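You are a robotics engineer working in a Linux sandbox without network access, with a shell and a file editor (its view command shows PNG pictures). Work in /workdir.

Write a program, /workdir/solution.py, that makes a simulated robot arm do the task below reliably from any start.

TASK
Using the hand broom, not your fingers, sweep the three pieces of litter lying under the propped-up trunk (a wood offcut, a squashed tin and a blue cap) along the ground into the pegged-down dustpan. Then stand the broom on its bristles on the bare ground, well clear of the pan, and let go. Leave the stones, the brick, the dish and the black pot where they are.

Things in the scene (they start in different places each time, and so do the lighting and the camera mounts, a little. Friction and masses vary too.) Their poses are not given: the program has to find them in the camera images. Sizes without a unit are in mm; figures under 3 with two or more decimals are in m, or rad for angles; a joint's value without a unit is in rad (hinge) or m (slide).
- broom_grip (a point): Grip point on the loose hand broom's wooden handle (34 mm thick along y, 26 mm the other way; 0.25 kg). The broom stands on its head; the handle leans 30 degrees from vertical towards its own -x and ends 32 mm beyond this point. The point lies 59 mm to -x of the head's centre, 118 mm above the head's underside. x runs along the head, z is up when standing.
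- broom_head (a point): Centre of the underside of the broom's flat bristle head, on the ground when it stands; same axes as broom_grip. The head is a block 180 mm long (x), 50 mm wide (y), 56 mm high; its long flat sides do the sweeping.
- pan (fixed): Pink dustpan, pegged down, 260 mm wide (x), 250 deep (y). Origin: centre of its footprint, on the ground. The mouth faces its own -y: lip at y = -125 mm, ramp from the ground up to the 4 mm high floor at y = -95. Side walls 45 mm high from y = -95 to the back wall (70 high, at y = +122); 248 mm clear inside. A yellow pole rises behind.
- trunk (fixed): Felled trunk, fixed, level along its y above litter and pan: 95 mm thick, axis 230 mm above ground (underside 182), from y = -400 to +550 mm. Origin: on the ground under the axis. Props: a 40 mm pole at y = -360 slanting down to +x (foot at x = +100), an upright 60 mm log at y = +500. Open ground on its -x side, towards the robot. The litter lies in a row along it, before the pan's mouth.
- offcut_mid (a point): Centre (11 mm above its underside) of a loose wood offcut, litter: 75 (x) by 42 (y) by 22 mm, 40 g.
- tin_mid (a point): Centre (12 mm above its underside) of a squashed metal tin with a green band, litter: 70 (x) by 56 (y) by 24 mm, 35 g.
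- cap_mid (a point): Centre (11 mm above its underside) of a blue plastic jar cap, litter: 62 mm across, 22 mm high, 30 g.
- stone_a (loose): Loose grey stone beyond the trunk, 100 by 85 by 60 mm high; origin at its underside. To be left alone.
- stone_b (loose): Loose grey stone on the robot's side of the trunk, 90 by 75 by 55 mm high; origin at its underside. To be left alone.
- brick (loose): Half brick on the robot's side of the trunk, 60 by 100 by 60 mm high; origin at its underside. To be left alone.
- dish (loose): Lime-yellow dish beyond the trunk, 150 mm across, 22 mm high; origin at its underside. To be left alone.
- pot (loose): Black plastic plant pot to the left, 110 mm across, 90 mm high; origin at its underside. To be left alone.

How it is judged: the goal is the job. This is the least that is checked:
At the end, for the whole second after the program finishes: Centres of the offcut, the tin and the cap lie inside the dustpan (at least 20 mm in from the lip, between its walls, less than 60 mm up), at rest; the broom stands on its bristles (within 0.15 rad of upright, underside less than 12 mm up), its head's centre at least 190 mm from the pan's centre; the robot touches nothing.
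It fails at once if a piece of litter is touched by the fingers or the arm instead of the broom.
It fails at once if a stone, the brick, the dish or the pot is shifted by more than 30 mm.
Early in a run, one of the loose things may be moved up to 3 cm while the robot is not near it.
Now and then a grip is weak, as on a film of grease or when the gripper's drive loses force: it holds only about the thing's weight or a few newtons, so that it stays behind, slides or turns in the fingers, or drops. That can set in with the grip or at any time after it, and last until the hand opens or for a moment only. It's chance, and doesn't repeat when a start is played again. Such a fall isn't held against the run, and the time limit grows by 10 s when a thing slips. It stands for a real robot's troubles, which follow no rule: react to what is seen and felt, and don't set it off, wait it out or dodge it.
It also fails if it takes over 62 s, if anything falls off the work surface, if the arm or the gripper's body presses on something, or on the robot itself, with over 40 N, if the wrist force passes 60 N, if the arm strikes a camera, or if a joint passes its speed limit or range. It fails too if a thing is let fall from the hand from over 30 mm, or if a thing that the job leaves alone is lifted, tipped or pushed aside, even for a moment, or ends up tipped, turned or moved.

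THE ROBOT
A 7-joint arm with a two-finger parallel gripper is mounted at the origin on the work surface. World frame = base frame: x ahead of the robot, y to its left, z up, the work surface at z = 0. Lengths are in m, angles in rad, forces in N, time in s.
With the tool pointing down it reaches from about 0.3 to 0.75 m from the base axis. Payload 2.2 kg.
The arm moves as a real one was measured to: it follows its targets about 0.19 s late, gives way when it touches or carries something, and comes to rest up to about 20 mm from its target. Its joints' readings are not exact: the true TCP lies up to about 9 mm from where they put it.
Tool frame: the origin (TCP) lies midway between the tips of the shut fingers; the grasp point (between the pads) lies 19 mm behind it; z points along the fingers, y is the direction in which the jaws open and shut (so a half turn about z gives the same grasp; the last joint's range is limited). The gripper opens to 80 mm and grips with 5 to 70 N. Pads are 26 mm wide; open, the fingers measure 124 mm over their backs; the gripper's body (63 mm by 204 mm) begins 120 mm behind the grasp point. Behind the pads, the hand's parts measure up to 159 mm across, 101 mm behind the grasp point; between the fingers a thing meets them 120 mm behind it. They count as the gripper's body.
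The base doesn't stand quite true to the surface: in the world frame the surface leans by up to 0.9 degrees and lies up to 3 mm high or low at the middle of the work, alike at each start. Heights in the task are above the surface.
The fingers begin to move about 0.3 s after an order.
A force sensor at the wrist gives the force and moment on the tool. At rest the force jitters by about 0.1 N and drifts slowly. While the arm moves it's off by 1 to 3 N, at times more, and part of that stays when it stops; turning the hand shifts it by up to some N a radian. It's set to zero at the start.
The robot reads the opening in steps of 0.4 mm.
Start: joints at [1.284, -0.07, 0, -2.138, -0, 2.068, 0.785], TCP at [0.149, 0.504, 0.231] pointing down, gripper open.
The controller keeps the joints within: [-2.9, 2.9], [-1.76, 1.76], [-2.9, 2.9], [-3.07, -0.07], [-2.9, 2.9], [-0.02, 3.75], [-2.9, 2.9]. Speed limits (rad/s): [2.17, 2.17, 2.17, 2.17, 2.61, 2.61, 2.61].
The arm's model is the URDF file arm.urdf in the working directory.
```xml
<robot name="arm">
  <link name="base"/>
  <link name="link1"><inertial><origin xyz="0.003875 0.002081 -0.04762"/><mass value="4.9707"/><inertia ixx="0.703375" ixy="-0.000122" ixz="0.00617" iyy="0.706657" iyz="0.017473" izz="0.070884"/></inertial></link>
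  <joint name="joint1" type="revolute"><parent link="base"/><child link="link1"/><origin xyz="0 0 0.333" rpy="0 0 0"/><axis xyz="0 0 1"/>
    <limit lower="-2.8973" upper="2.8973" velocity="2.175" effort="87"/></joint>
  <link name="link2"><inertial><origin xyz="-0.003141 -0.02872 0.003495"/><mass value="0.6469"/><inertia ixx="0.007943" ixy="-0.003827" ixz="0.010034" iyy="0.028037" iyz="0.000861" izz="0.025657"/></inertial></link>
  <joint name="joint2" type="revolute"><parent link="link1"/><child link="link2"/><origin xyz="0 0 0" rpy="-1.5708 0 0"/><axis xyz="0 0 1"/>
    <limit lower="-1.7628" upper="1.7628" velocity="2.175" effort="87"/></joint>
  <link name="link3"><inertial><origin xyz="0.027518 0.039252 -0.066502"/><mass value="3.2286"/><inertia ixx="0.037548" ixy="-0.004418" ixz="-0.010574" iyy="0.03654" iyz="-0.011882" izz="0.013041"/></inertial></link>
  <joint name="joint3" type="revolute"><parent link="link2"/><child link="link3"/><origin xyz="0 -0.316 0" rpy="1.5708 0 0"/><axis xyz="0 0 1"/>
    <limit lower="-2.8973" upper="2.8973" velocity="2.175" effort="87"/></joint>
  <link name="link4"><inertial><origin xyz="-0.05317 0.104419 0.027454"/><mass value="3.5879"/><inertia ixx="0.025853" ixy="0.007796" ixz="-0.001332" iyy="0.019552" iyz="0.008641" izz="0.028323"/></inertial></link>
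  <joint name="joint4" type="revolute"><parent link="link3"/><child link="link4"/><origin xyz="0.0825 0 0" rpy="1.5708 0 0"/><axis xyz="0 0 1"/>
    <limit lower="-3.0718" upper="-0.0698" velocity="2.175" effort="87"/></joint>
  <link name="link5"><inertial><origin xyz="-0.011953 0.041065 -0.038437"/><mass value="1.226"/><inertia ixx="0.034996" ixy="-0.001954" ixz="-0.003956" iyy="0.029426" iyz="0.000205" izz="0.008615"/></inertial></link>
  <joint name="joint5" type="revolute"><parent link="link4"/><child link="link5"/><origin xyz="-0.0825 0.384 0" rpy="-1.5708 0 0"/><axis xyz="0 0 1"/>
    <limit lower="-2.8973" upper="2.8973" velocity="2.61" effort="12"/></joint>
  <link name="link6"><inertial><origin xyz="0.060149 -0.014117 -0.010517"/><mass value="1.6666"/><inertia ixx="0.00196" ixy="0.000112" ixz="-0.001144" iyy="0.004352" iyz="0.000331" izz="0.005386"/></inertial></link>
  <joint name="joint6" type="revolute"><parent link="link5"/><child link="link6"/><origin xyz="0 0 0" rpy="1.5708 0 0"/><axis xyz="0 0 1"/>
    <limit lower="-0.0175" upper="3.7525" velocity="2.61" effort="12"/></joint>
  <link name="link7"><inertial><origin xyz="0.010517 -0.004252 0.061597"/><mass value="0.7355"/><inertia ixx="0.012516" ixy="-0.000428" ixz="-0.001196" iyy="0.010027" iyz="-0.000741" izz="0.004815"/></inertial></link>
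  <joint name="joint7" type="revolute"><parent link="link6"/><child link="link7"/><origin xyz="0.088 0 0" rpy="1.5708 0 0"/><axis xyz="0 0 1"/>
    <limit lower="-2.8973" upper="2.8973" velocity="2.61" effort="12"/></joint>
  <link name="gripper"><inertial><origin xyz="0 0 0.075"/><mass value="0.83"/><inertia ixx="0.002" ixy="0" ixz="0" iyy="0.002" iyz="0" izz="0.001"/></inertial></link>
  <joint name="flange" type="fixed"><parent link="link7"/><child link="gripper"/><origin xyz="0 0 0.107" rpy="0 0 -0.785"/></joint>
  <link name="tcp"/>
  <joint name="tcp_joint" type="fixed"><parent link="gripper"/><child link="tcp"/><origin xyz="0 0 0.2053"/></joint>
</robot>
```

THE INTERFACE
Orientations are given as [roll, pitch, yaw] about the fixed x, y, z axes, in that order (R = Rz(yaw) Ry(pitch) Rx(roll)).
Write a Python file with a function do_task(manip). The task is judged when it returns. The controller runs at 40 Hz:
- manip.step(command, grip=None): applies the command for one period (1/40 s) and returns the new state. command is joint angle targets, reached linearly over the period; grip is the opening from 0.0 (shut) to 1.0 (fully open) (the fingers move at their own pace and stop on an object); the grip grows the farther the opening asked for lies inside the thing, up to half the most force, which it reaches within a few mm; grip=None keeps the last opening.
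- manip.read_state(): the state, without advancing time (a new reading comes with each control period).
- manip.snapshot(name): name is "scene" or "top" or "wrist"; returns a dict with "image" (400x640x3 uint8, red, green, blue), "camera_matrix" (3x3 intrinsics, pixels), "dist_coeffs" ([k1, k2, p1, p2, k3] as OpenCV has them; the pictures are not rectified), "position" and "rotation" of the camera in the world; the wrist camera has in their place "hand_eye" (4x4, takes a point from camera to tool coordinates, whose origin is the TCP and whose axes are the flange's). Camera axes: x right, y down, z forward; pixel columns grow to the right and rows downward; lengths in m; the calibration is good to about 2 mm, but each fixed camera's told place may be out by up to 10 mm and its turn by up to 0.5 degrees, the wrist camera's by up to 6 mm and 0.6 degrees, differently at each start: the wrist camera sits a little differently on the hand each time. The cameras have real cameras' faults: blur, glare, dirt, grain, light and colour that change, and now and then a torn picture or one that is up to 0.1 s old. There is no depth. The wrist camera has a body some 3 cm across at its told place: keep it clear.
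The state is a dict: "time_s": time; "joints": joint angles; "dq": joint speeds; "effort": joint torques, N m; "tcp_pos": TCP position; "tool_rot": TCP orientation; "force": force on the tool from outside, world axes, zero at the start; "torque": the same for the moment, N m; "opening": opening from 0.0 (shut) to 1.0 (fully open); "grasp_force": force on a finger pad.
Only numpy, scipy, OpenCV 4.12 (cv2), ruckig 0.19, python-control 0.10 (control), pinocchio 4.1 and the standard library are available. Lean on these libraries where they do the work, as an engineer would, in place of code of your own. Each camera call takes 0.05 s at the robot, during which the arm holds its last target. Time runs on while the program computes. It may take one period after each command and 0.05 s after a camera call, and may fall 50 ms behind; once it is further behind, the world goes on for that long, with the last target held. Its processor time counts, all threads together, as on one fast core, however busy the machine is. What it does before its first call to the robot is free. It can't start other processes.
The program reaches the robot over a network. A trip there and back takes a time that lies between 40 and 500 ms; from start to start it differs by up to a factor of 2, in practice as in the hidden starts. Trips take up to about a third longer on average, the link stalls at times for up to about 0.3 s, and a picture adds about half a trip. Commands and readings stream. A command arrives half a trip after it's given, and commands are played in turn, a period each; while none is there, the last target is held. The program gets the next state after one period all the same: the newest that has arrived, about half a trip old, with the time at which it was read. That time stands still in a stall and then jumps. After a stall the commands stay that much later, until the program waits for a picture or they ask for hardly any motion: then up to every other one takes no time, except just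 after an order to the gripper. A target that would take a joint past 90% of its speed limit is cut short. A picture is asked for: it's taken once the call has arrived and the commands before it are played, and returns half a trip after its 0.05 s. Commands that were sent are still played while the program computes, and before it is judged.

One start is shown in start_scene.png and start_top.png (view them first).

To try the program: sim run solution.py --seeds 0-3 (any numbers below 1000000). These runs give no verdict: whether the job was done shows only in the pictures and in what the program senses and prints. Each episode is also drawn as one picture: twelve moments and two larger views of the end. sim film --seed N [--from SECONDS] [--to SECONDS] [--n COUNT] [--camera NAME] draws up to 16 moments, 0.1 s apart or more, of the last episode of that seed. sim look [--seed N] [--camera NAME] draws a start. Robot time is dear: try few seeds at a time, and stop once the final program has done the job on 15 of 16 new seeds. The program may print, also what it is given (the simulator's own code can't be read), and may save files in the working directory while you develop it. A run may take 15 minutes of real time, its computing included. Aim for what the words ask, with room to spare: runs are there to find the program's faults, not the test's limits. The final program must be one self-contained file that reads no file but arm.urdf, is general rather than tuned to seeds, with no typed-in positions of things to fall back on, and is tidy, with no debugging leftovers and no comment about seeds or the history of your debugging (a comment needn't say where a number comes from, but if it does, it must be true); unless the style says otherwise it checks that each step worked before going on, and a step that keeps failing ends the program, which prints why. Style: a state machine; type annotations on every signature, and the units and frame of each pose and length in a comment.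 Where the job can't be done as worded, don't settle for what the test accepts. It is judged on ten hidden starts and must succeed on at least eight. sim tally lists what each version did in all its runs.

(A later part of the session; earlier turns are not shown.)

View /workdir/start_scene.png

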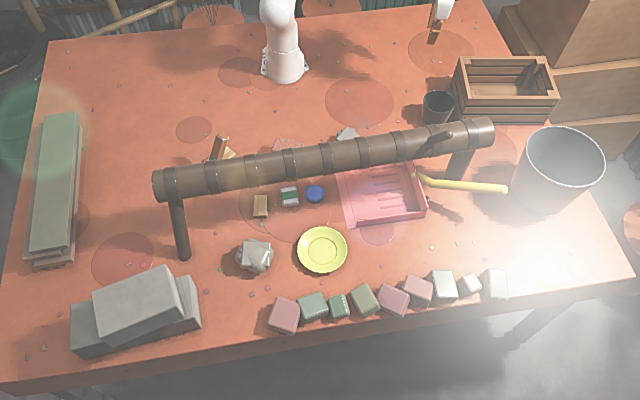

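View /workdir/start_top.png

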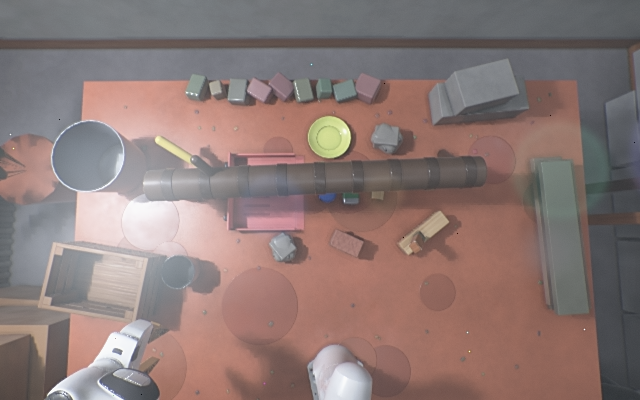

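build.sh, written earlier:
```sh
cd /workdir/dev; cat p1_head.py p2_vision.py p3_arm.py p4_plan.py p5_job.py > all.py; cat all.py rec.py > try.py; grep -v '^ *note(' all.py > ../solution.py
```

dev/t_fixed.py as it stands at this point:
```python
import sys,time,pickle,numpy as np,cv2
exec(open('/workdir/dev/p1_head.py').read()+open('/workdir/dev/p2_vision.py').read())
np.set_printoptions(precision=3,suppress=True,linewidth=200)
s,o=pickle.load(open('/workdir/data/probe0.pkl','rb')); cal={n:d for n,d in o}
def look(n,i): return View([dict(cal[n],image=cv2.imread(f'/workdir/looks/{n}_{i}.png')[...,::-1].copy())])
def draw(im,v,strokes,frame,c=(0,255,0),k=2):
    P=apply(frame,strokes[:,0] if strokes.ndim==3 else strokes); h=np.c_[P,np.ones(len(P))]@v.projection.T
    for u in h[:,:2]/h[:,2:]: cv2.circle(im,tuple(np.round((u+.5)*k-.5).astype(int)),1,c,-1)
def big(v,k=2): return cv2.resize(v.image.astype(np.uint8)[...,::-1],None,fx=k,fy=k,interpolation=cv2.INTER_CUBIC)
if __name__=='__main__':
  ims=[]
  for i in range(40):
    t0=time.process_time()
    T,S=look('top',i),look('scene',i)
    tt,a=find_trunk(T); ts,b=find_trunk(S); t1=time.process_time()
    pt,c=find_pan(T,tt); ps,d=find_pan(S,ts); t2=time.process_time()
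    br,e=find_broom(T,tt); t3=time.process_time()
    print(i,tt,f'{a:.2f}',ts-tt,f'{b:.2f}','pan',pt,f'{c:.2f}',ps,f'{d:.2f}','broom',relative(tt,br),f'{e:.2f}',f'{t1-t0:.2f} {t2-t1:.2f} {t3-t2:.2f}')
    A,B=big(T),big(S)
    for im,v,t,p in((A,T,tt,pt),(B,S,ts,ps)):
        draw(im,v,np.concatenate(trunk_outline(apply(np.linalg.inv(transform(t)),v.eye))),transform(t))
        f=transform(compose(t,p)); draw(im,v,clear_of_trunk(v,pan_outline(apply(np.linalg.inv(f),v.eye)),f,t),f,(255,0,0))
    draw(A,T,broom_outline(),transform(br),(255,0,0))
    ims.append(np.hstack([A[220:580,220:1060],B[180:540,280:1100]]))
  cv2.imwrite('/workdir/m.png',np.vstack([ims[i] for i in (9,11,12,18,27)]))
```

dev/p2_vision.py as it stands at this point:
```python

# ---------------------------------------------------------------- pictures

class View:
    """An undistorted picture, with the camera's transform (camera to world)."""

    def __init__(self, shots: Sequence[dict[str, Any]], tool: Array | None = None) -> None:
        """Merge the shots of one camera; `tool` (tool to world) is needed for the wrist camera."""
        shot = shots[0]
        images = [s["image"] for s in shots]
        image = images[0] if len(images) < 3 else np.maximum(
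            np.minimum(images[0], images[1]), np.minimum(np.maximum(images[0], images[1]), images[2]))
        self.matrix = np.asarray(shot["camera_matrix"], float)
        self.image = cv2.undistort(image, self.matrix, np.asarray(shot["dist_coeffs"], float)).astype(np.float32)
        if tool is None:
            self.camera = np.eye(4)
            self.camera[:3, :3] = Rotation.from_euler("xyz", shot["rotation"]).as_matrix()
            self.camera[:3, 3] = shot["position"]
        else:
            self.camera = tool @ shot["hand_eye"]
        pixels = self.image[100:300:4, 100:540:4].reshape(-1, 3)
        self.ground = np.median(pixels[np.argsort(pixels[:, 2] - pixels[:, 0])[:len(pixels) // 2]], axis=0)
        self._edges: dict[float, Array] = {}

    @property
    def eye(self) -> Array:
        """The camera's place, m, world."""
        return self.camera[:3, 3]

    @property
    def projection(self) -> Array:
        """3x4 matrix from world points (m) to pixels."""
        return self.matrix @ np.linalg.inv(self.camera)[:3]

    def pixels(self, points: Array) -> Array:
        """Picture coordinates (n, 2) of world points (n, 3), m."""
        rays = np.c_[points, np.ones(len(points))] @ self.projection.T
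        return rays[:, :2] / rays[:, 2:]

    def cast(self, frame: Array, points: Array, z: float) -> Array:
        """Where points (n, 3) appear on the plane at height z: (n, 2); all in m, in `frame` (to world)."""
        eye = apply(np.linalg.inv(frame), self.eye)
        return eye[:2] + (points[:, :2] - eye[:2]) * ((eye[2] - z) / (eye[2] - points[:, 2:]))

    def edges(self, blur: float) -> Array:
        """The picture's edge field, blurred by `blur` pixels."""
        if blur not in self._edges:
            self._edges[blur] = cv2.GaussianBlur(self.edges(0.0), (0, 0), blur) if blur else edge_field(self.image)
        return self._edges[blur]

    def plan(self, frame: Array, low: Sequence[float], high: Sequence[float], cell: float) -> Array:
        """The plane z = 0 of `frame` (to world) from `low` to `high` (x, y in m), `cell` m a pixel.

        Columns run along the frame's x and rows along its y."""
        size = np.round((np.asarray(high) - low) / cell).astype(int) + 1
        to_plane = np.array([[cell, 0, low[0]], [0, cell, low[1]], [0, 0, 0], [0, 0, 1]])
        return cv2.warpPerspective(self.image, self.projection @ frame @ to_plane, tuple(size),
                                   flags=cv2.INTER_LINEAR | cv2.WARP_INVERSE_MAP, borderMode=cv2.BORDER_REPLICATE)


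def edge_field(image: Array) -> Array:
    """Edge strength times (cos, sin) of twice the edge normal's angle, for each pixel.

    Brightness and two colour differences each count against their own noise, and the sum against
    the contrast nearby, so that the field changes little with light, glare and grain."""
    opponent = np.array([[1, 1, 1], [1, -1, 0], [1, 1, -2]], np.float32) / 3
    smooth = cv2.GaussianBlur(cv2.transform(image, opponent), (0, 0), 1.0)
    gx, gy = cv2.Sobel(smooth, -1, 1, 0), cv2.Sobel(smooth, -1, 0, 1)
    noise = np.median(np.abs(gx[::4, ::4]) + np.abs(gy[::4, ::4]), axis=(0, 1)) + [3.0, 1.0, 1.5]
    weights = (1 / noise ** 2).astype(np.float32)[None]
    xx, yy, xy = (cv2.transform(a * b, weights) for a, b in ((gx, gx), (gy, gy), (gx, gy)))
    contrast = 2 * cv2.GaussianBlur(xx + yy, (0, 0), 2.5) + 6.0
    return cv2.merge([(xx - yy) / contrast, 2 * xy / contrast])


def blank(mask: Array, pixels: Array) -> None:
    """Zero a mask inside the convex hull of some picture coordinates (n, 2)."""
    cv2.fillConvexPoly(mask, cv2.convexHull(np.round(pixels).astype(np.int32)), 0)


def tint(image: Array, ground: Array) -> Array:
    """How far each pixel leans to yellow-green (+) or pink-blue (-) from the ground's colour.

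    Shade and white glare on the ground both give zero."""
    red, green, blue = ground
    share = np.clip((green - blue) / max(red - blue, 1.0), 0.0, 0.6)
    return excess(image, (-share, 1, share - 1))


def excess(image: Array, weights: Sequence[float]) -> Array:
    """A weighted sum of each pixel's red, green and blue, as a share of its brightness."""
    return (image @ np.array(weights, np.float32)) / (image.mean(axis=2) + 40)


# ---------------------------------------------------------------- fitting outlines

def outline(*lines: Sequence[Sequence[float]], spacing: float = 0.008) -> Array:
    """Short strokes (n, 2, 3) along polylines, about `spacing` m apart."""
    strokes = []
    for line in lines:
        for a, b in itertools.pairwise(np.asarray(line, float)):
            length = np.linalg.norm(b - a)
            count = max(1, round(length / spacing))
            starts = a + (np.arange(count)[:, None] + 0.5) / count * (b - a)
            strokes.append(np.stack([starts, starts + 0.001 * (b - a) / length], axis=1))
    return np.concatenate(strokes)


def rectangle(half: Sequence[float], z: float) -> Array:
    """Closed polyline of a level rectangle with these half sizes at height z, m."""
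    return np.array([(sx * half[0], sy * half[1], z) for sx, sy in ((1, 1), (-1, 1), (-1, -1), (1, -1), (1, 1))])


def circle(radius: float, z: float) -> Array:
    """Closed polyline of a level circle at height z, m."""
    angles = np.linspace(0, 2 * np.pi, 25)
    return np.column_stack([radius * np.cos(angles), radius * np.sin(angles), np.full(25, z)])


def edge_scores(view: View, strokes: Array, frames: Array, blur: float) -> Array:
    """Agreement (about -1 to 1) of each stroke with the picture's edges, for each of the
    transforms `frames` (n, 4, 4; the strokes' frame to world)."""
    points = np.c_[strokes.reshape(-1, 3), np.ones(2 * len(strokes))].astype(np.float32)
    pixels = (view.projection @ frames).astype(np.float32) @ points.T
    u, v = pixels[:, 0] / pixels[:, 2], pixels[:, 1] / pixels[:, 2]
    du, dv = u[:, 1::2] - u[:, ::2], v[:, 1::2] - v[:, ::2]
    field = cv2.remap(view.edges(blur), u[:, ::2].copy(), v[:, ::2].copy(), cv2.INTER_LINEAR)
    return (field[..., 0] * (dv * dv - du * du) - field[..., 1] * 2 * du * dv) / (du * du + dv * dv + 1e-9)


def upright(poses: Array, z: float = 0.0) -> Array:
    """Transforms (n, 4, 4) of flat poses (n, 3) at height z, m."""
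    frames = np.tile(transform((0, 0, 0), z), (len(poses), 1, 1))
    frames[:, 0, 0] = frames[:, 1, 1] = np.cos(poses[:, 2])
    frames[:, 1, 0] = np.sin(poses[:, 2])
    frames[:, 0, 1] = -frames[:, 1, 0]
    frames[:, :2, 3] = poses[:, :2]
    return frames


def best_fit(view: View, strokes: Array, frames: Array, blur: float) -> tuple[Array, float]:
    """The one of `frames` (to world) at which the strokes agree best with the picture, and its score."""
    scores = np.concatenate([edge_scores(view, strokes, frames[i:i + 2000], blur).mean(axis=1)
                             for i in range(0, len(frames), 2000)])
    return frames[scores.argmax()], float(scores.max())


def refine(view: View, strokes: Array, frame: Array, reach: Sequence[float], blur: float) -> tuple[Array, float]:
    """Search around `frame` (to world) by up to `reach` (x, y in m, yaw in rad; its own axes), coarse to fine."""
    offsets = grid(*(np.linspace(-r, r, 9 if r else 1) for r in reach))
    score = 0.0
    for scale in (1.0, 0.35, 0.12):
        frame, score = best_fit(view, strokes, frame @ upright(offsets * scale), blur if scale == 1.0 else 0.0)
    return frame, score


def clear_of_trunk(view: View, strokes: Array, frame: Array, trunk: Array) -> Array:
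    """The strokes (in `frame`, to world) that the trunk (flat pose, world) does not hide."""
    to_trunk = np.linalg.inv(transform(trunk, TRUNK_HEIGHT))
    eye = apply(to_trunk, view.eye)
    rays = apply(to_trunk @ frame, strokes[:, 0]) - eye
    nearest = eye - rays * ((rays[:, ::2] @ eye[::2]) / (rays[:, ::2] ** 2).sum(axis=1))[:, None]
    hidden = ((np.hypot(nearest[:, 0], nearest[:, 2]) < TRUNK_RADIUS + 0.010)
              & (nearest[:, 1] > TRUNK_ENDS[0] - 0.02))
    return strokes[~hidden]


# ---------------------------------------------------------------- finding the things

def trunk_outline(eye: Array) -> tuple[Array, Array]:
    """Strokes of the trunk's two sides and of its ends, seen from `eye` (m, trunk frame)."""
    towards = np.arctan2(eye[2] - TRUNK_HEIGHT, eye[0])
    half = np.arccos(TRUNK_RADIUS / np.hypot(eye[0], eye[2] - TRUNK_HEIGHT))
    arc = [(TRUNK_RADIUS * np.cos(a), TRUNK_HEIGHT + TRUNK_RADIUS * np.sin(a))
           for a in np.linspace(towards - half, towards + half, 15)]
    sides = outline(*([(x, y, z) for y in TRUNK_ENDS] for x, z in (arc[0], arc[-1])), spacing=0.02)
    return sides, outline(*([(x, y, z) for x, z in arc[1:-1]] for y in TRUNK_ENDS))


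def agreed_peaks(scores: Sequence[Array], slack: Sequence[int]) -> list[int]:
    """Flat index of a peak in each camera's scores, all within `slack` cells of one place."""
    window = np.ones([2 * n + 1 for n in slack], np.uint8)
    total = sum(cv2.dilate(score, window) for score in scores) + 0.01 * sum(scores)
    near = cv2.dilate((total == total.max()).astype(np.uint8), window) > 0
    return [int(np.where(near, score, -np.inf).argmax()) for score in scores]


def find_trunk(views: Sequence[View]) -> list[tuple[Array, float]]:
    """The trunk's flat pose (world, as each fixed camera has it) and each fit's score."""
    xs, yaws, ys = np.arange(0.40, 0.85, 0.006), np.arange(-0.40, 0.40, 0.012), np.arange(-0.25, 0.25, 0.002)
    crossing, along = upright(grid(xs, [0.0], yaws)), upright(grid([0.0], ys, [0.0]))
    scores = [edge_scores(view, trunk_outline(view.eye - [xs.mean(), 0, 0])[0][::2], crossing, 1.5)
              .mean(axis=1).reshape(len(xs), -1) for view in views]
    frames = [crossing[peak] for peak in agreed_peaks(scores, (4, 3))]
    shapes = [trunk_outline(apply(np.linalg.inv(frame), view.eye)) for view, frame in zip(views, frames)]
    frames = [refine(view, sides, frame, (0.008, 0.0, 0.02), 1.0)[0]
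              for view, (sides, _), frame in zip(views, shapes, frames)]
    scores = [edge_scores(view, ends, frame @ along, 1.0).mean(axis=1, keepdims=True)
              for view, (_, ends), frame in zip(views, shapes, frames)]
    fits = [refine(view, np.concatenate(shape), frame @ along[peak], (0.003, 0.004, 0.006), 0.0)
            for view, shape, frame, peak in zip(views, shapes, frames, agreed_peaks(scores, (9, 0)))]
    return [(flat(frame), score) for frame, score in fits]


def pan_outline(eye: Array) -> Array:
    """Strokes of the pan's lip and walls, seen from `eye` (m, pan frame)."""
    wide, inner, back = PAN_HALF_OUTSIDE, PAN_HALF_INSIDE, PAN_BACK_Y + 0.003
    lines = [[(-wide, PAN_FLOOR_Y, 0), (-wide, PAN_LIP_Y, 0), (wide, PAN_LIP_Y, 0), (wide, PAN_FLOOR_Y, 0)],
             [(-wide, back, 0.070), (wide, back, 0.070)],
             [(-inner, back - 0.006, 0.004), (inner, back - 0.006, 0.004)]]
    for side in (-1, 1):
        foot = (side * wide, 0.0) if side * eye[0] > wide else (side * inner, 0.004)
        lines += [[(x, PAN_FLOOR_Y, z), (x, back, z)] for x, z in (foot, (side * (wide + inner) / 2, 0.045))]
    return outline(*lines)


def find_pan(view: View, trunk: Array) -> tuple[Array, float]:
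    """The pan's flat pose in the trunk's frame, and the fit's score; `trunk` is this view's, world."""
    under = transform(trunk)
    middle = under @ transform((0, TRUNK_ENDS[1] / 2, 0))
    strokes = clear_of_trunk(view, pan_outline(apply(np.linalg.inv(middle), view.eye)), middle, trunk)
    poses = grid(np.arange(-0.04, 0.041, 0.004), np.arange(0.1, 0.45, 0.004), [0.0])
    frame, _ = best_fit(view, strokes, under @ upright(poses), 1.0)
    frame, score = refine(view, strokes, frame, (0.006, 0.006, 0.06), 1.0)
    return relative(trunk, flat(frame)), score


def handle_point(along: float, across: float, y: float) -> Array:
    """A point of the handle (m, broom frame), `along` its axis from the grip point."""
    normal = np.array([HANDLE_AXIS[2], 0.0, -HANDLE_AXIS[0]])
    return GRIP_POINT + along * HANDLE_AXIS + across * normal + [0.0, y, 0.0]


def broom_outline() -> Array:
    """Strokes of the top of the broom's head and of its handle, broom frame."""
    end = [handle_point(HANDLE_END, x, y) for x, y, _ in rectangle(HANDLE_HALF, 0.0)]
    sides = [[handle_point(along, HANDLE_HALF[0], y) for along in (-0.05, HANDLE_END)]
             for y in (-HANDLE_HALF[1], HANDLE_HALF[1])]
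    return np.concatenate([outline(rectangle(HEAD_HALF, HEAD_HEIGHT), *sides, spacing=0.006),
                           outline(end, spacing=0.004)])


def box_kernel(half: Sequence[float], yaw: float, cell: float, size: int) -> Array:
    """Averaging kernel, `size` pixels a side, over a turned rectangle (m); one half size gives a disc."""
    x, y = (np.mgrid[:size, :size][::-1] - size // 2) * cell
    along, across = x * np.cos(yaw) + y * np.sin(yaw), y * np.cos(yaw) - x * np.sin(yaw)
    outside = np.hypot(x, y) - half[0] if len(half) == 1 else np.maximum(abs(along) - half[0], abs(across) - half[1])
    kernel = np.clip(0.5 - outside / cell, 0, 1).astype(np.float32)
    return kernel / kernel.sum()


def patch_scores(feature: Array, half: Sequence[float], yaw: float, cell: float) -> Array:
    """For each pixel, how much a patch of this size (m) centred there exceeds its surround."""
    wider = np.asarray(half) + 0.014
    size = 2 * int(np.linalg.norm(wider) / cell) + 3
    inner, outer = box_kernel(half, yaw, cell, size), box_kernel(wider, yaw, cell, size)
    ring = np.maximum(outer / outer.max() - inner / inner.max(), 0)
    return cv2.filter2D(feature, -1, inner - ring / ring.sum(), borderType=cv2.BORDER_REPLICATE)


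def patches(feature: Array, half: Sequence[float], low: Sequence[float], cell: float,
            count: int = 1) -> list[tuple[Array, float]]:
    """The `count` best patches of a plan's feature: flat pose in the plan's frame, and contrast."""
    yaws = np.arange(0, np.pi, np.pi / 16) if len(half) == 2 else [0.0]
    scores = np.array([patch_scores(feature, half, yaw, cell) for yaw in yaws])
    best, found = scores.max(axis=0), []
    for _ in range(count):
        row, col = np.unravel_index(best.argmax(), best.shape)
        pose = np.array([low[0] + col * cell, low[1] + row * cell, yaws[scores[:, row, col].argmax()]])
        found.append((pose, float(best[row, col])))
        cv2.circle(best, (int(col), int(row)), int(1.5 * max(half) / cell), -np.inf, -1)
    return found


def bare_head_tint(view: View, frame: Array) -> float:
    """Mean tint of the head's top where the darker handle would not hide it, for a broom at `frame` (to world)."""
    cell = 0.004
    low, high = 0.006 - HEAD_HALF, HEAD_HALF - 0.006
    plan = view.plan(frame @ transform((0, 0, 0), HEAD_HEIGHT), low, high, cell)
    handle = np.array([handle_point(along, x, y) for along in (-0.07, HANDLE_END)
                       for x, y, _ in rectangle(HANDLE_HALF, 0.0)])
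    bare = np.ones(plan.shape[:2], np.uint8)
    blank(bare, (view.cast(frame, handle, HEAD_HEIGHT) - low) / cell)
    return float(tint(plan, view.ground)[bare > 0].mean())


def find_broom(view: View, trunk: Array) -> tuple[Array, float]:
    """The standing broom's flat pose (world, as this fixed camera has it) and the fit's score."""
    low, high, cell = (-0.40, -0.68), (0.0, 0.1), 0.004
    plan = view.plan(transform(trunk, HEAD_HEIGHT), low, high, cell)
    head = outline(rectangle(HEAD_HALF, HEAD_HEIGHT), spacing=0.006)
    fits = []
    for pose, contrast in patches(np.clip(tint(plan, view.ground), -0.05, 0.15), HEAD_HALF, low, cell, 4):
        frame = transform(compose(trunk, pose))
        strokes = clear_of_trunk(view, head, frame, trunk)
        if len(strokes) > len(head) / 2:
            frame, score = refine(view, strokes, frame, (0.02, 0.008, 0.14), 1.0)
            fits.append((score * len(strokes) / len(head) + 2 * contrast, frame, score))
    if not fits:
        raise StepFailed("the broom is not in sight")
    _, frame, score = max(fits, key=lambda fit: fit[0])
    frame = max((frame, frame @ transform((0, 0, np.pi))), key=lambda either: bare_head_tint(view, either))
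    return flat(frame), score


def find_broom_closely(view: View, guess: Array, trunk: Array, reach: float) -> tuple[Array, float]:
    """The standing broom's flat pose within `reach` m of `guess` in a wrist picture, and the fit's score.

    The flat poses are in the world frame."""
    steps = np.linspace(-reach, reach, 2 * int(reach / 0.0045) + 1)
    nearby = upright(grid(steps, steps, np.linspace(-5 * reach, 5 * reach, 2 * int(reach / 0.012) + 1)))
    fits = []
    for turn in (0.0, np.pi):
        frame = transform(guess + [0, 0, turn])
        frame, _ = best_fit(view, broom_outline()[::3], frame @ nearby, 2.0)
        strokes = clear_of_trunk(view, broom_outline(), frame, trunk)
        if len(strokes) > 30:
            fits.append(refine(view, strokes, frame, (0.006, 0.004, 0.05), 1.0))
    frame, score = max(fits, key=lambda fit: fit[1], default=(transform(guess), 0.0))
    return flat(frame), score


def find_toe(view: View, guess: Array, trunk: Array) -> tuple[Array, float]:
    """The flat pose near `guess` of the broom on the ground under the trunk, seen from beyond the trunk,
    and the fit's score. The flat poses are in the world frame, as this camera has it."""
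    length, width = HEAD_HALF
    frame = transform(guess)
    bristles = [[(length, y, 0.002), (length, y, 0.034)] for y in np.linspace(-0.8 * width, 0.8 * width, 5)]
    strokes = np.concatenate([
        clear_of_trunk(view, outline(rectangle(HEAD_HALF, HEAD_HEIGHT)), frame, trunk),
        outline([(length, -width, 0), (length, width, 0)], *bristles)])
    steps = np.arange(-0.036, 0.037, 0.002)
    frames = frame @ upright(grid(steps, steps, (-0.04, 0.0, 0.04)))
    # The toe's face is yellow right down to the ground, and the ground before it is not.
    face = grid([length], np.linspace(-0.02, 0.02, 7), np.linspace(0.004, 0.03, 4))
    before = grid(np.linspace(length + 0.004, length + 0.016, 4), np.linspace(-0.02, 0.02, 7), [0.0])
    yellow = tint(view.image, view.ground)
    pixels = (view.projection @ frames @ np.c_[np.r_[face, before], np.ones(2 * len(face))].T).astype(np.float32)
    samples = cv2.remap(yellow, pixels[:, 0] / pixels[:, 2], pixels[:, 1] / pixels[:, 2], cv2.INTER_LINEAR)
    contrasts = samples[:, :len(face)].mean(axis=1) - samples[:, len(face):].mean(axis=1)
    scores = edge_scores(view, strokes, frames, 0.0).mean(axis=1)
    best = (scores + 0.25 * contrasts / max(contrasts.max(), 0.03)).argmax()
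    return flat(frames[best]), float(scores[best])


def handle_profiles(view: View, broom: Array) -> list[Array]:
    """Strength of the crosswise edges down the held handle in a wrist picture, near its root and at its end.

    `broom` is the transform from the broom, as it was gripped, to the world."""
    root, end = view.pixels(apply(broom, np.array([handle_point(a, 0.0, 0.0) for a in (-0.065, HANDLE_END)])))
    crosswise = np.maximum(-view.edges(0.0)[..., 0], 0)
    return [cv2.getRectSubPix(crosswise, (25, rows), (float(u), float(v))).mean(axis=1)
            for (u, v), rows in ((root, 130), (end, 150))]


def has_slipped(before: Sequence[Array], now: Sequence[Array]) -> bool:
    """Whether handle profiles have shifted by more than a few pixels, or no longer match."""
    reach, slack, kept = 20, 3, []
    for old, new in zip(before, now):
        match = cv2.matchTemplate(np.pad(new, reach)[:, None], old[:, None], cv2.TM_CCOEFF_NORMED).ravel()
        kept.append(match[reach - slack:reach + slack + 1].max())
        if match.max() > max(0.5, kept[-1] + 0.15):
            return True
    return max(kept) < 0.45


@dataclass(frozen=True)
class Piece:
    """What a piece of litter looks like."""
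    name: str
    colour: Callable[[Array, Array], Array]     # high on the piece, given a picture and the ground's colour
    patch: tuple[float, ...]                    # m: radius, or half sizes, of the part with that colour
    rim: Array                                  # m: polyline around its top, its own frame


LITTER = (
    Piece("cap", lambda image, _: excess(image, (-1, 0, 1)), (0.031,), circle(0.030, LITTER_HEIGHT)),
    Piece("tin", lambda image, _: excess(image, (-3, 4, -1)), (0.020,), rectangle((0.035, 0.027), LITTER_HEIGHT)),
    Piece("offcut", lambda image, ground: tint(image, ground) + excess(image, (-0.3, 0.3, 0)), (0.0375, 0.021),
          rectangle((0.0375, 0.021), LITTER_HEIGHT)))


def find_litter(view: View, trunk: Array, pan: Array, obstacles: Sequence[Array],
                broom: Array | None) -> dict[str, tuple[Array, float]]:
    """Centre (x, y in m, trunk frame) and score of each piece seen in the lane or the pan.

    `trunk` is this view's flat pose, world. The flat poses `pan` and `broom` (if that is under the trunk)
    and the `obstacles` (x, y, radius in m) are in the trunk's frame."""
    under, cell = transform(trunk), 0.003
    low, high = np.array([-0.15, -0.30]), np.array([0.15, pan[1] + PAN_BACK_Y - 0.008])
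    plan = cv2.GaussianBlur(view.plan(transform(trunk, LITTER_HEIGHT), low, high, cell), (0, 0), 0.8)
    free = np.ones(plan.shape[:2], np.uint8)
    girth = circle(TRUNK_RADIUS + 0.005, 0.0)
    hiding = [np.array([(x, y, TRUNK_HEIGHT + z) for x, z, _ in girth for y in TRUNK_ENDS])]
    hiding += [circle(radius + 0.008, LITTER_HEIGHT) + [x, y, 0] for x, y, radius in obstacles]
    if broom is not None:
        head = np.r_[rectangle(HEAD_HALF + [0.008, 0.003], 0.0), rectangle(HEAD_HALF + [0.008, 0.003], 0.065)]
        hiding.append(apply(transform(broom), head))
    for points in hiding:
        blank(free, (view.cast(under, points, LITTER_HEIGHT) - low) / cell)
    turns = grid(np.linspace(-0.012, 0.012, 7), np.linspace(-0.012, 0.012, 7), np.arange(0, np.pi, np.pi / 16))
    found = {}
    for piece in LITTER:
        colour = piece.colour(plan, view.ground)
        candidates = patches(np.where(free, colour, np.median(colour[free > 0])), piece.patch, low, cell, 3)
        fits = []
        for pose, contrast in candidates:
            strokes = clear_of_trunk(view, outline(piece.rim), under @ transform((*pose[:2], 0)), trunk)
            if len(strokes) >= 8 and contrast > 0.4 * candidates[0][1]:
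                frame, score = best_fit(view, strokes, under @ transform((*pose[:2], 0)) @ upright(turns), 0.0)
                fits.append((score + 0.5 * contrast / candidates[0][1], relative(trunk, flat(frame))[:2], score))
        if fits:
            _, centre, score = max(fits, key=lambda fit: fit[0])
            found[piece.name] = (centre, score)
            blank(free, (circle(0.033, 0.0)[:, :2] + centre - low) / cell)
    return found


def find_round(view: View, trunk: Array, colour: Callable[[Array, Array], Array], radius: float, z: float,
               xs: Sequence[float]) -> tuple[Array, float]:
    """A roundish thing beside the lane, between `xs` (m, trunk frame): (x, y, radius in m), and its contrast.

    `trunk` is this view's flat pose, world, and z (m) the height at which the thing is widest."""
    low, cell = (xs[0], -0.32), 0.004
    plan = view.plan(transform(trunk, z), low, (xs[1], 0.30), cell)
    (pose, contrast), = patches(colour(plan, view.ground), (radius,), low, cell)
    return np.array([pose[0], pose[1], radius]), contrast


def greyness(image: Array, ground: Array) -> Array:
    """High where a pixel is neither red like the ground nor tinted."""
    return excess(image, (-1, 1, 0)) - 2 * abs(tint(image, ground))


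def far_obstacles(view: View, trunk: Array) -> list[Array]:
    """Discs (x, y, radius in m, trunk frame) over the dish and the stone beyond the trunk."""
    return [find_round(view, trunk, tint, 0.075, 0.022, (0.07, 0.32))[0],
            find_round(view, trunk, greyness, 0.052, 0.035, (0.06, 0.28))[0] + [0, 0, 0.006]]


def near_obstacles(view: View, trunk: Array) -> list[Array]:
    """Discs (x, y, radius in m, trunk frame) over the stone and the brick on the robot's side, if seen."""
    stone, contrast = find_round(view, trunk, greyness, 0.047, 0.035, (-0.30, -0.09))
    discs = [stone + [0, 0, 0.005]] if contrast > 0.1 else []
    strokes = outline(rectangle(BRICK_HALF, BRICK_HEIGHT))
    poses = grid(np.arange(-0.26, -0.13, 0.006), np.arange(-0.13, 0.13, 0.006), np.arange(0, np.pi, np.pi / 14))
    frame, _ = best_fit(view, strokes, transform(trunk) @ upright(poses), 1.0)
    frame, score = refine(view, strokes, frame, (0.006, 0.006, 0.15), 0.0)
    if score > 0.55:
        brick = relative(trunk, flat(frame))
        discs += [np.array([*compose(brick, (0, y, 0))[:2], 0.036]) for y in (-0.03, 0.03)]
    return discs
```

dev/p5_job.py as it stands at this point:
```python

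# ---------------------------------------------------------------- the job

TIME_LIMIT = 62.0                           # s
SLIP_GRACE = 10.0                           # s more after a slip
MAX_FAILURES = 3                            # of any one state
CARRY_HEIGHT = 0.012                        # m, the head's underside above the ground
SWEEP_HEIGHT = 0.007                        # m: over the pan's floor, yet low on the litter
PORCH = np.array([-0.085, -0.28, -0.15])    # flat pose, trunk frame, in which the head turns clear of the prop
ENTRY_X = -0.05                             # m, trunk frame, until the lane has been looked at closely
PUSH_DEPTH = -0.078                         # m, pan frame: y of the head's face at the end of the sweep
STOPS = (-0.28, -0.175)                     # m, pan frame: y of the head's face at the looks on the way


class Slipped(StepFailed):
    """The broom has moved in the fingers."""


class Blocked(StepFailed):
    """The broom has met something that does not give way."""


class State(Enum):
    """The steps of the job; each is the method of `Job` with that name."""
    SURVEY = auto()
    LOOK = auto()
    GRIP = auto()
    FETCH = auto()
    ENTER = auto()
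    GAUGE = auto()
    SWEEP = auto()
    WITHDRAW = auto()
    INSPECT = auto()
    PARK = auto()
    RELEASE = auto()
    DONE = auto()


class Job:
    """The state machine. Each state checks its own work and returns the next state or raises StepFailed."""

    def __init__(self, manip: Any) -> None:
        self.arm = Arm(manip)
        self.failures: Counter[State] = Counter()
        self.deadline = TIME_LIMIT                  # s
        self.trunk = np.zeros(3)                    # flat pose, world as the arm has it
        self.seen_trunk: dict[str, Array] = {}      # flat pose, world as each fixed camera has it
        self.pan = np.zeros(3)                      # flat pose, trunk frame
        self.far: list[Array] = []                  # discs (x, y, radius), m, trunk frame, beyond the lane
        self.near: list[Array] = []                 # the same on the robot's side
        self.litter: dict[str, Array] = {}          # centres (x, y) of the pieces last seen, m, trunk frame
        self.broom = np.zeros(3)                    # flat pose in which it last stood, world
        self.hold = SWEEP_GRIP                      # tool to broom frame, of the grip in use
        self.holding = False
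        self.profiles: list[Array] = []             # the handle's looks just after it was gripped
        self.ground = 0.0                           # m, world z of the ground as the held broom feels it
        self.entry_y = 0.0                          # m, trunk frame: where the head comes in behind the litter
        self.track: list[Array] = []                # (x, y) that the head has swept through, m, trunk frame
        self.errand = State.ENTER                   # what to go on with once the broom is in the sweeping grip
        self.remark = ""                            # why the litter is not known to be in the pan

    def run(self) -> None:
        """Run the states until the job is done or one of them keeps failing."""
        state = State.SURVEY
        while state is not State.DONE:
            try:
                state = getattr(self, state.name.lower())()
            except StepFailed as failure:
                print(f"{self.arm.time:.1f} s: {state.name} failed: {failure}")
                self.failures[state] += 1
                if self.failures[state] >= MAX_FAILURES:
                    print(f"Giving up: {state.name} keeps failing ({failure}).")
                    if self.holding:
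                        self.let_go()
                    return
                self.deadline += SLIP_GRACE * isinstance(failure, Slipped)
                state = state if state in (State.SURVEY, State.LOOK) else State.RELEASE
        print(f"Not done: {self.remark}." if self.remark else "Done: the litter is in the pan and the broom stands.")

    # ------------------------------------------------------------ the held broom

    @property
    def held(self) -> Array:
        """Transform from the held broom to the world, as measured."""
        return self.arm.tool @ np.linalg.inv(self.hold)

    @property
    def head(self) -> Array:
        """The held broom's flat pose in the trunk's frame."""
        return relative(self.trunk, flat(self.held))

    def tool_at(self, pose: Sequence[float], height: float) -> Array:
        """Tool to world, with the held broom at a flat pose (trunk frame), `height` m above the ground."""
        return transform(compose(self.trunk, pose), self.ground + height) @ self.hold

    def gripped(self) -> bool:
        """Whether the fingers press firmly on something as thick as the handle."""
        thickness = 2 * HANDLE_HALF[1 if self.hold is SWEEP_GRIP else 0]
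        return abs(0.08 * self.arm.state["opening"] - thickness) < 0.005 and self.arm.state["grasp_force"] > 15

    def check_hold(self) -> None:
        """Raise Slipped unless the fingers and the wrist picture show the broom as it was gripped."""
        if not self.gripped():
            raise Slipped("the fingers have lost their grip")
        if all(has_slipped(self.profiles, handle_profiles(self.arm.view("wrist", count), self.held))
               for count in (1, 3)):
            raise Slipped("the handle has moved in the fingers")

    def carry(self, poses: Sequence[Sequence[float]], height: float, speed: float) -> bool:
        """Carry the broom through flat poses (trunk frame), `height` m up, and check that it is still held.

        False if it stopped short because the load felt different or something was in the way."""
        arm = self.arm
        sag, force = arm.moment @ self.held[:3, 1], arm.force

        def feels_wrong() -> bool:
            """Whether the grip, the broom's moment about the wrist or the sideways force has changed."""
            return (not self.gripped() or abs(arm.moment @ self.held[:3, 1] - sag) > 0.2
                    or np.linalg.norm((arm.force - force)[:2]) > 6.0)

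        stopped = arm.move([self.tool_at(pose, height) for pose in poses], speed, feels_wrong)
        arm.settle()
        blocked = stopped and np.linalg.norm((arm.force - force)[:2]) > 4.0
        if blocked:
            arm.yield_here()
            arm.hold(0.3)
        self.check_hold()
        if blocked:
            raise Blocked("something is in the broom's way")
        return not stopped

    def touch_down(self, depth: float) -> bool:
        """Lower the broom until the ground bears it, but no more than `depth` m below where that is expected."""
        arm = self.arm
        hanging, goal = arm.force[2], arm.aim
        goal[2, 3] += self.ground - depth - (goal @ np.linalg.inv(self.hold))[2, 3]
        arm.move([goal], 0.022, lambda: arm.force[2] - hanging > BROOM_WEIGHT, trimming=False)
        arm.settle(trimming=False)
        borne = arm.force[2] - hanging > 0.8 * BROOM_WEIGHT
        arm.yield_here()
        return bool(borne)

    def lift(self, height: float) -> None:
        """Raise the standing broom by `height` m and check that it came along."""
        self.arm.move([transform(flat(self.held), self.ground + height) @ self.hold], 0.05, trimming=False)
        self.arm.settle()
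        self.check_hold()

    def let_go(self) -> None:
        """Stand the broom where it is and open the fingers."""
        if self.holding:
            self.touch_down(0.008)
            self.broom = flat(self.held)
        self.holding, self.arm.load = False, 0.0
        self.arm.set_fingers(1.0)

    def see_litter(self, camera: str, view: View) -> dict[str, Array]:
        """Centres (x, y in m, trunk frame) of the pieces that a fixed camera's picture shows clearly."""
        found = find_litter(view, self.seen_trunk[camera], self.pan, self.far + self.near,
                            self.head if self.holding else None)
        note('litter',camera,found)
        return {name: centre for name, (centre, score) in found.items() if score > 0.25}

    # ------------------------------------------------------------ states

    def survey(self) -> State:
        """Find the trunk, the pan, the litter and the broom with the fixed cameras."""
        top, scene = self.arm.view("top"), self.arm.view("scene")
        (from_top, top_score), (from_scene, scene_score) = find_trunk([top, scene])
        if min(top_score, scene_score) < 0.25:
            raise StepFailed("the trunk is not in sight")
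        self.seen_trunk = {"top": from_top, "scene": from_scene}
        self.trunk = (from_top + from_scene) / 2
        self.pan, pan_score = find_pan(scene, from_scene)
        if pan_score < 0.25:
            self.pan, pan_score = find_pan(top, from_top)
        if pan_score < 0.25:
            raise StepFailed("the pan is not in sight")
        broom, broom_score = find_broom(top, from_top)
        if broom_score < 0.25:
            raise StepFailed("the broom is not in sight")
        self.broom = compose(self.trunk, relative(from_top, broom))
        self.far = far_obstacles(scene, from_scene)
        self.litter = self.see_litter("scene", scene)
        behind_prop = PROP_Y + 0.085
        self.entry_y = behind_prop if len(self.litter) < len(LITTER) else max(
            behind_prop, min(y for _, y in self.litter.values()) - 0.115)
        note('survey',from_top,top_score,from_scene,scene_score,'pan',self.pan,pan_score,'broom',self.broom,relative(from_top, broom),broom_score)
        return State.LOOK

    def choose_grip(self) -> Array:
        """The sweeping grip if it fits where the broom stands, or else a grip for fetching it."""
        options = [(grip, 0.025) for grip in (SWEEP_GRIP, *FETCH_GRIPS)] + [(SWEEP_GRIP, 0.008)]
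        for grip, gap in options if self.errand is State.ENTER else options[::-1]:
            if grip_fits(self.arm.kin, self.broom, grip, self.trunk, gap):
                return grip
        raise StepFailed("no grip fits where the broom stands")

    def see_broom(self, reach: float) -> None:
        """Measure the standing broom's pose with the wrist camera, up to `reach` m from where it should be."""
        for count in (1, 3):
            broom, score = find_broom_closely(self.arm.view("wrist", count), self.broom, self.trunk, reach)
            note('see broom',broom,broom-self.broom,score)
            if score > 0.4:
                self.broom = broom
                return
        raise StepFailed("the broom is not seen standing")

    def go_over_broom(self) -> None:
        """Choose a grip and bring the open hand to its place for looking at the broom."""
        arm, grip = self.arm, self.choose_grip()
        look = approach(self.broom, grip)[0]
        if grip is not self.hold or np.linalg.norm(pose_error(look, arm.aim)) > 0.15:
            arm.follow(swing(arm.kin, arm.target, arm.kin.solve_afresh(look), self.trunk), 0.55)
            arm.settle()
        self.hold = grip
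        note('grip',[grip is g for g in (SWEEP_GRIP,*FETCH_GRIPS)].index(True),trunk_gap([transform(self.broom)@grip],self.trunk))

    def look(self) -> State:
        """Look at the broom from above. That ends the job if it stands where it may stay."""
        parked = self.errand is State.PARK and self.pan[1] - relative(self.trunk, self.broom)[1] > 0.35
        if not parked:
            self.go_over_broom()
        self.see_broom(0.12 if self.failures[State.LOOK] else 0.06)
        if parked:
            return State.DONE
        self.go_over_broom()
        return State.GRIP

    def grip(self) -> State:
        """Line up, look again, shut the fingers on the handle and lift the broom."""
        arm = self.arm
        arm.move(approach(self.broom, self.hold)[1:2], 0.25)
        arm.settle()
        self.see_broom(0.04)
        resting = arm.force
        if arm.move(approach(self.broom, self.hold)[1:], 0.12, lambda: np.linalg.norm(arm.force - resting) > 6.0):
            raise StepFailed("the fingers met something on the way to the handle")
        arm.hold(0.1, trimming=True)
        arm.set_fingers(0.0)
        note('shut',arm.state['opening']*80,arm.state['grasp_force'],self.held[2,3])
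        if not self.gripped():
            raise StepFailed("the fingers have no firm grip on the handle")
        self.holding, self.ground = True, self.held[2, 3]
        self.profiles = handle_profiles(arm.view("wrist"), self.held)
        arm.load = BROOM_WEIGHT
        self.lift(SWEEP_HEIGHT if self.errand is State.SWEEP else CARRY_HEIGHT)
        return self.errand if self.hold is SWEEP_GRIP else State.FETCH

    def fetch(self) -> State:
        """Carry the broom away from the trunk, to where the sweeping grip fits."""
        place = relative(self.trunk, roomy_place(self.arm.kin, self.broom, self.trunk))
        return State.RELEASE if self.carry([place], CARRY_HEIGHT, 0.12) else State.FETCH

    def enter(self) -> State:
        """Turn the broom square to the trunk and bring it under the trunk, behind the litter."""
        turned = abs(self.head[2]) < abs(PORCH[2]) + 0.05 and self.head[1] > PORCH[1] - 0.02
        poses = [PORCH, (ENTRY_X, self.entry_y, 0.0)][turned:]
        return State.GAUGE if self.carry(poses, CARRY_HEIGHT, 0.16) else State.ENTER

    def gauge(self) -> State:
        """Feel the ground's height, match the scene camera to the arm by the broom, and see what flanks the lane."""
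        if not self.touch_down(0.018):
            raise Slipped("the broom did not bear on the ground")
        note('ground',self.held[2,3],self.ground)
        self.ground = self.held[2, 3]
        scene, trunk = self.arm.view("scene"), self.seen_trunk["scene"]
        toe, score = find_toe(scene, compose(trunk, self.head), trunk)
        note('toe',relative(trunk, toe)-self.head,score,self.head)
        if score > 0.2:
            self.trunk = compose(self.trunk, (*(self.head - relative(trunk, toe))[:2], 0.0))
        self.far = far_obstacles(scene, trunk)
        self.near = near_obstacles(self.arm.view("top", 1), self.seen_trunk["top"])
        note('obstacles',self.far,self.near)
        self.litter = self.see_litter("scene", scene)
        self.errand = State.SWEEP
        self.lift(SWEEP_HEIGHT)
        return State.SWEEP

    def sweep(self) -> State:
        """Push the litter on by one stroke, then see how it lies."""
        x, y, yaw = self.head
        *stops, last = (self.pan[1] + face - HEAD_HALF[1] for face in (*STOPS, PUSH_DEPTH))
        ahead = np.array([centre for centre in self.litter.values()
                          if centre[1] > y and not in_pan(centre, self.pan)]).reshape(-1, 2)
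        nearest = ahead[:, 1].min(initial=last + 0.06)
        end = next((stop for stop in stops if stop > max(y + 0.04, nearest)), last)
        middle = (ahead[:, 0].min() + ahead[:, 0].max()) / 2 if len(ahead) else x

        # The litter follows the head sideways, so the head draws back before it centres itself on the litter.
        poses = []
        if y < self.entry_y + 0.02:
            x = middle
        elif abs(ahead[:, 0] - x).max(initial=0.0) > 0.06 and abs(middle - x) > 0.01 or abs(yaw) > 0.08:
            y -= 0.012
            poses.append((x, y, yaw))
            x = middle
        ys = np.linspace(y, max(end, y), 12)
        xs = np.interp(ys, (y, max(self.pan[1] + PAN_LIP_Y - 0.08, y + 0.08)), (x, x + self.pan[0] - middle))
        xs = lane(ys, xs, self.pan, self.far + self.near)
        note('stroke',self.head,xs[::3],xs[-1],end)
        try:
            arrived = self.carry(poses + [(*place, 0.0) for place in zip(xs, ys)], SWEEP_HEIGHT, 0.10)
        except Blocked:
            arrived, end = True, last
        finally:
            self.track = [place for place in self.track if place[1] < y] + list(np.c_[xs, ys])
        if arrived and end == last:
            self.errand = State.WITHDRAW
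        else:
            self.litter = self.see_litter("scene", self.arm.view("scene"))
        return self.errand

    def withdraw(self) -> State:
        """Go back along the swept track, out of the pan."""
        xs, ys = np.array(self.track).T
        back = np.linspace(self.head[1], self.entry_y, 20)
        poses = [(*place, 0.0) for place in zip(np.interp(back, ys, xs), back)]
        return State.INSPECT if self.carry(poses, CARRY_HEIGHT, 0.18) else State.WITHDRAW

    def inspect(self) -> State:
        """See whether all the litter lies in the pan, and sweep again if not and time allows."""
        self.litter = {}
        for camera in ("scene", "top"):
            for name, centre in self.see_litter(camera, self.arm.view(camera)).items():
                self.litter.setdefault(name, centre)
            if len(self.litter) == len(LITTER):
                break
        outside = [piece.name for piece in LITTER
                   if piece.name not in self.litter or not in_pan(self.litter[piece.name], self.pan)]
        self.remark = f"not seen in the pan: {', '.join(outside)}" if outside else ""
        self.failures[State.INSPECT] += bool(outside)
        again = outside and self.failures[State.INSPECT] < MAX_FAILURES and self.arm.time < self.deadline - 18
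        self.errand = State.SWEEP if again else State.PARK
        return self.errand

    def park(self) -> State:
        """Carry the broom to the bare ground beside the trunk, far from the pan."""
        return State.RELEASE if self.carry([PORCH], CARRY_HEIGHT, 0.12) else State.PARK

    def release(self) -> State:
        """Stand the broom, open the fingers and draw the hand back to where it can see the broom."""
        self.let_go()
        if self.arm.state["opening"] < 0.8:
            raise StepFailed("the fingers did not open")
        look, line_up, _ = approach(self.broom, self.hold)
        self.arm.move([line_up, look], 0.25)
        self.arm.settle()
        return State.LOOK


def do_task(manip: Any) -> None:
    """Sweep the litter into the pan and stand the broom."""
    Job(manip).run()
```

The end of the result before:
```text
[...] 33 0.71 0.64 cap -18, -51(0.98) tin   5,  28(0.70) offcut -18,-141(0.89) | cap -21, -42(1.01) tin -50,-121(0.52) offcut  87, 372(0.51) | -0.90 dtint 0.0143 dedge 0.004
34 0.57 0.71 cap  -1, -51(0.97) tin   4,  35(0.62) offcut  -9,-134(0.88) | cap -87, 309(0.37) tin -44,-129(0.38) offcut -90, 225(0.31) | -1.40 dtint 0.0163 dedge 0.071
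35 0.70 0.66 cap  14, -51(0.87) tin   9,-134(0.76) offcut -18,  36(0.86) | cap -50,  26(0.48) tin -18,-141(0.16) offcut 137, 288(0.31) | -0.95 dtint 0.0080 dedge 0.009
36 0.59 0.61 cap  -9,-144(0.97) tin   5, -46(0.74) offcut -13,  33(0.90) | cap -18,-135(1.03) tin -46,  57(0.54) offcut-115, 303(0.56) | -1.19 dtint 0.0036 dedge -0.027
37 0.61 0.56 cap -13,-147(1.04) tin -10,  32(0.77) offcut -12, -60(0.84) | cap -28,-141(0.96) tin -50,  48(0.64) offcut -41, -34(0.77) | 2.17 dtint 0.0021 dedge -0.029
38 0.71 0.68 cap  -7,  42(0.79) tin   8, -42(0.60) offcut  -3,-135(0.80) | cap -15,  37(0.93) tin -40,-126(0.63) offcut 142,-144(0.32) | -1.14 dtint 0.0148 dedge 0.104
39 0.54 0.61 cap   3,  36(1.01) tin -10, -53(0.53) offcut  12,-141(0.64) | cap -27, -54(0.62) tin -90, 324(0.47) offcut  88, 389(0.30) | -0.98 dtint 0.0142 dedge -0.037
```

```bash
cd /workdir/dev; python3 - <<'E'
s=open('p2_vision.py').read()
s=s.replace("piece.patch, low, cell, 3)","piece.patch, low, cell, 5)").replace("contrast > 0.4 * candidates","contrast > 0.25 * candidates")
s=s.replace('''    frame = max((frame, frame @ transform((0, 0, np.pi))), key=lambda either: bare_head_tint(view, either))
''','''    # When the picture hardly tells which end the handle is at, the one nearer the robot is looked at first.
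    frame = max((frame, frame @ transform((0, 0, np.pi))),
                key=lambda either: bare_head_tint(view, either) + 0.005 * (either[:2, 0] @ either[:2, 3] > 0))
''')
open('p2_vision.py','w').write(s)
s=open('p5_job.py').read()
a=s.index("    def see_litter"); b=s.index("    # ------------------------------------------------------------ states")
s=s[:a]+'''    def see_litter(self, scene: View, top: View | None = None) -> None:
        """Update the litter from the scene camera, and from the top camera where the trunk hides it from that."""
        broom, obstacles = self.head if self.holding else None, self.far + self.near
        found = find_litter(scene, self.seen_trunk["scene"], self.pan, obstacles, broom)
        note('litter',*[f'{k} {v[0]} {v[1]:.2f}' for k,v in found.items()])
        if top is not None:
            for name, (centre, score) in find_litter(top, self.seen_trunk["top"], self.pan, obstacles, broom).items():
                if centre[0] < -0.05 and score > max(0.5, found.get(name, (centre, 0.0))[1]):
                    found[name] = (centre, score)
                    note('   top',name,centre,score)
        self.litter = {name: centre for name, (centre, score) in found.items() if score > 0.25}

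'''+s[b:]
s=s.replace('self.litter = self.see_litter("scene", scene)','self.see_litter(scene)').replace('self.litter = self.see_litter("scene", self.arm.view("scene"))','self.see_litter(self.arm.view("scene"))')
a=s.index('        self.litter = {}\n        for camera'); b=s.index("        outside = [piece")
s=s[:a]+'        self.see_litter(self.arm.view("scene"), self.arm.view("top"))\n'+s[b:]
s=s.replace("                state = getattr(","                note('>',state.name)\n                state = getattr(")
open('p5_job.py','w').write(s)
E
sh build.sh; cd ..; sim run dev/try.py --seeds 12;  sim run dev/try.py --seeds 2; sim run dev/try.py --seeds 0
```

```text
seed 12: ran (2.53 s, 0.23 s of it while the program computed)
  peaks (forces smoothed over 0.04 s; joint_speed as a share of its limit): {'wrist_N': 0.05, 'joint_speed': 0.0}
  printed:
      0.0 > SURVEY
      1.0 litter cap [-0.007  0.036] 0.92 tin [-0.02  -0.053] 0.73 offcut [ 0.009 -0.141] 0.93
      1.0 survey [ 0.596  0.118 -0.085] 0.622 [ 0.604  0.113 -0.089] 0.621 pan [-0.01   0.248 -0.03 ] 0.639 broom [ 0.49  -0.268 -1.571] [-0.076 -0.392 -1.484] 0.914
      1.0 > LOOK
    1.0 s: LOOK failed: no grip fits where the broom stands
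      1.0 > LOOK
    1.0 s: LOOK failed: no grip fits where the broom stands
      1.0 > LOOK
    1.0 s: LOOK failed: no grip fits where the broom stands
    Giving up: LOOK keeps failing (no grip fits where the broom stands).
    /workdir/data/run_222466036.pkl
1 run
seed 2: ran (36.8 s, 0.43 s of it while the program computed)
  peaks (forces smoothed over 0.04 s; joint_speed as a share of its limit): {'wrist_N': 3.49, 'joint_speed': 0.6}
  printed:
      0.0 > SURVEY
      1.1 litter cap [-0.013 -0.138] 1.00 tin [0.01 0.04] 0.73 offcut [-0.009 -0.045] 0.98
      1.1 survey [ 0.604  0.012 -0.099] 0.665 [ 0.59   0.02  -0.096] 0.677 pan [ 0.002  0.282 -0.035] 0.649 broom [ 0.468 -0.276 -1.341] [-0.101 -0.303 -1.244] 0.841
      1.1 > LOOK
      4.2 grip 2 0.061
      4.5 see broom [ 0.493 -0.272 -1.321] [0.025 0.003 0.02 ] 0.606
      4.5 grip 2 0.040
      4.5 > GRIP
      6.0 see broom [ 0.492 -0.272 -1.321] [-0.  0.  0.] 0.679
      8.3 shut 23.979 34.999 0.002
     10.1 > FETCH
    10.1 s: FETCH failed: the move would take a joint to its limit
     10.1 > RELEASE
     13.8 > LOOK
     13.8 grip 2 0.035
     14.0 see broom [ 0.496 -0.272 -1.32 ] [-0.002  0.002  0.   ] 0.586
     14.0 grip 2 0.037
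     14.0 > GRIP
     15.5 see broom [ 0.496 -0.272 -1.325] [ 0.     0.    -0.004] 0.679
     17.8 shut 24.360 26.066 0.002
     19.6 > FETCH
    19.6 s: FETCH failed: the move would take a joint to its limit
     19.6 > RELEASE
     23.3 > LOOK
     23.3 grip 2 0.031
     23.5 see broom [ 0.499 -0.272 -1.332] [-0.003  0.001 -0.007] 0.596
     23.5 grip 2 0.034
     23.5 > GRIP
     24.9 see broom [ 0.499 -0.272 -1.332] [0. 0. 0.] 0.699
     27.3 shut 23.979 35.013 0.002
     29.0 > FETCH
     30.3 > RELEASE
    34.0 s: RELEASE failed: the move would take a joint to its limit
     34.0 > RELEASE
    34.7 s: RELEASE failed: the move would take a joint to its limit
     34.7 > RELEASE
    35.4 s: RELEASE failed: the move would take a joint to its limit
    Giving up: RELEASE keeps failing (the move would take a joint to its limit).
    /workdir/data/run_222500605.pkl
seed 2 drawn, picture: /workdir/pics/film_9_2.png
1 run
seed 0: ran (10.02 s, 0.14 s of it while the program computed)
  peaks (forces smoothed over 0.04 s; joint_speed as a share of its limit): {'wrist_N': 3.02, 'joint_speed': 0.5}
  printed:
      0.0 > SURVEY
      0.9 litter cap [-0.004 -0.138] 0.89 tin [ 0.008 -0.052] 0.78 offcut [0.005 0.043] 0.78
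      0.9 survey [ 0.617  0.005 -0.121] 0.723 [ 0.592  0.008 -0.118] 0.715 pan [-0.005  0.297  0.027] 0.442 broom [ 0.438 -0.313 -1.118] [-0.128 -0.338 -0.998] 0.778
      0.9 > LOOK
      3.5 grip 0 0.040
      3.7 see broom [ 0.453 -0.323 -1.072] [ 0.016 -0.01   0.046] 0.769
      3.7 grip 0 0.029
      3.7 > GRIP
      5.0 see broom [ 0.455 -0.337 -1.073] [ 0.002 -0.014 -0.002] 0.637
      7.3 shut 31.972 34.998 0.001
      8.7 > ENTER
    Traceback (most recent call last):
      File "/workdir/dev/try.py", line 1241, in do_task
        try: _do(r)
             ~~~^^^
      File "/workdir/dev/try.py", line 1220, in do_task
        Job(manip).run()
        ~~~~~~~~~~~~~~^^
      File "/workdir/dev/try.py", line 933, in run
        state = getattr(self, state.name.lower())()
      File "/workdir/dev/try.py", line 1129, in enter
        poses = [PORCH, (ENTRY_X, self.entry_y, 0.0)][turned:]
                ~~~~~~~~~~~~~~~~~~~~~~~~~~~~~~~~~~~~~^^^^^^^^^
    TypeError: slice indices must be integers or None or have an __index__ method
    
    /workdir/data/run_222515538.pkl
seed 0 drawn, picture: /workdir/pics/film_10_0.png
1 run
```

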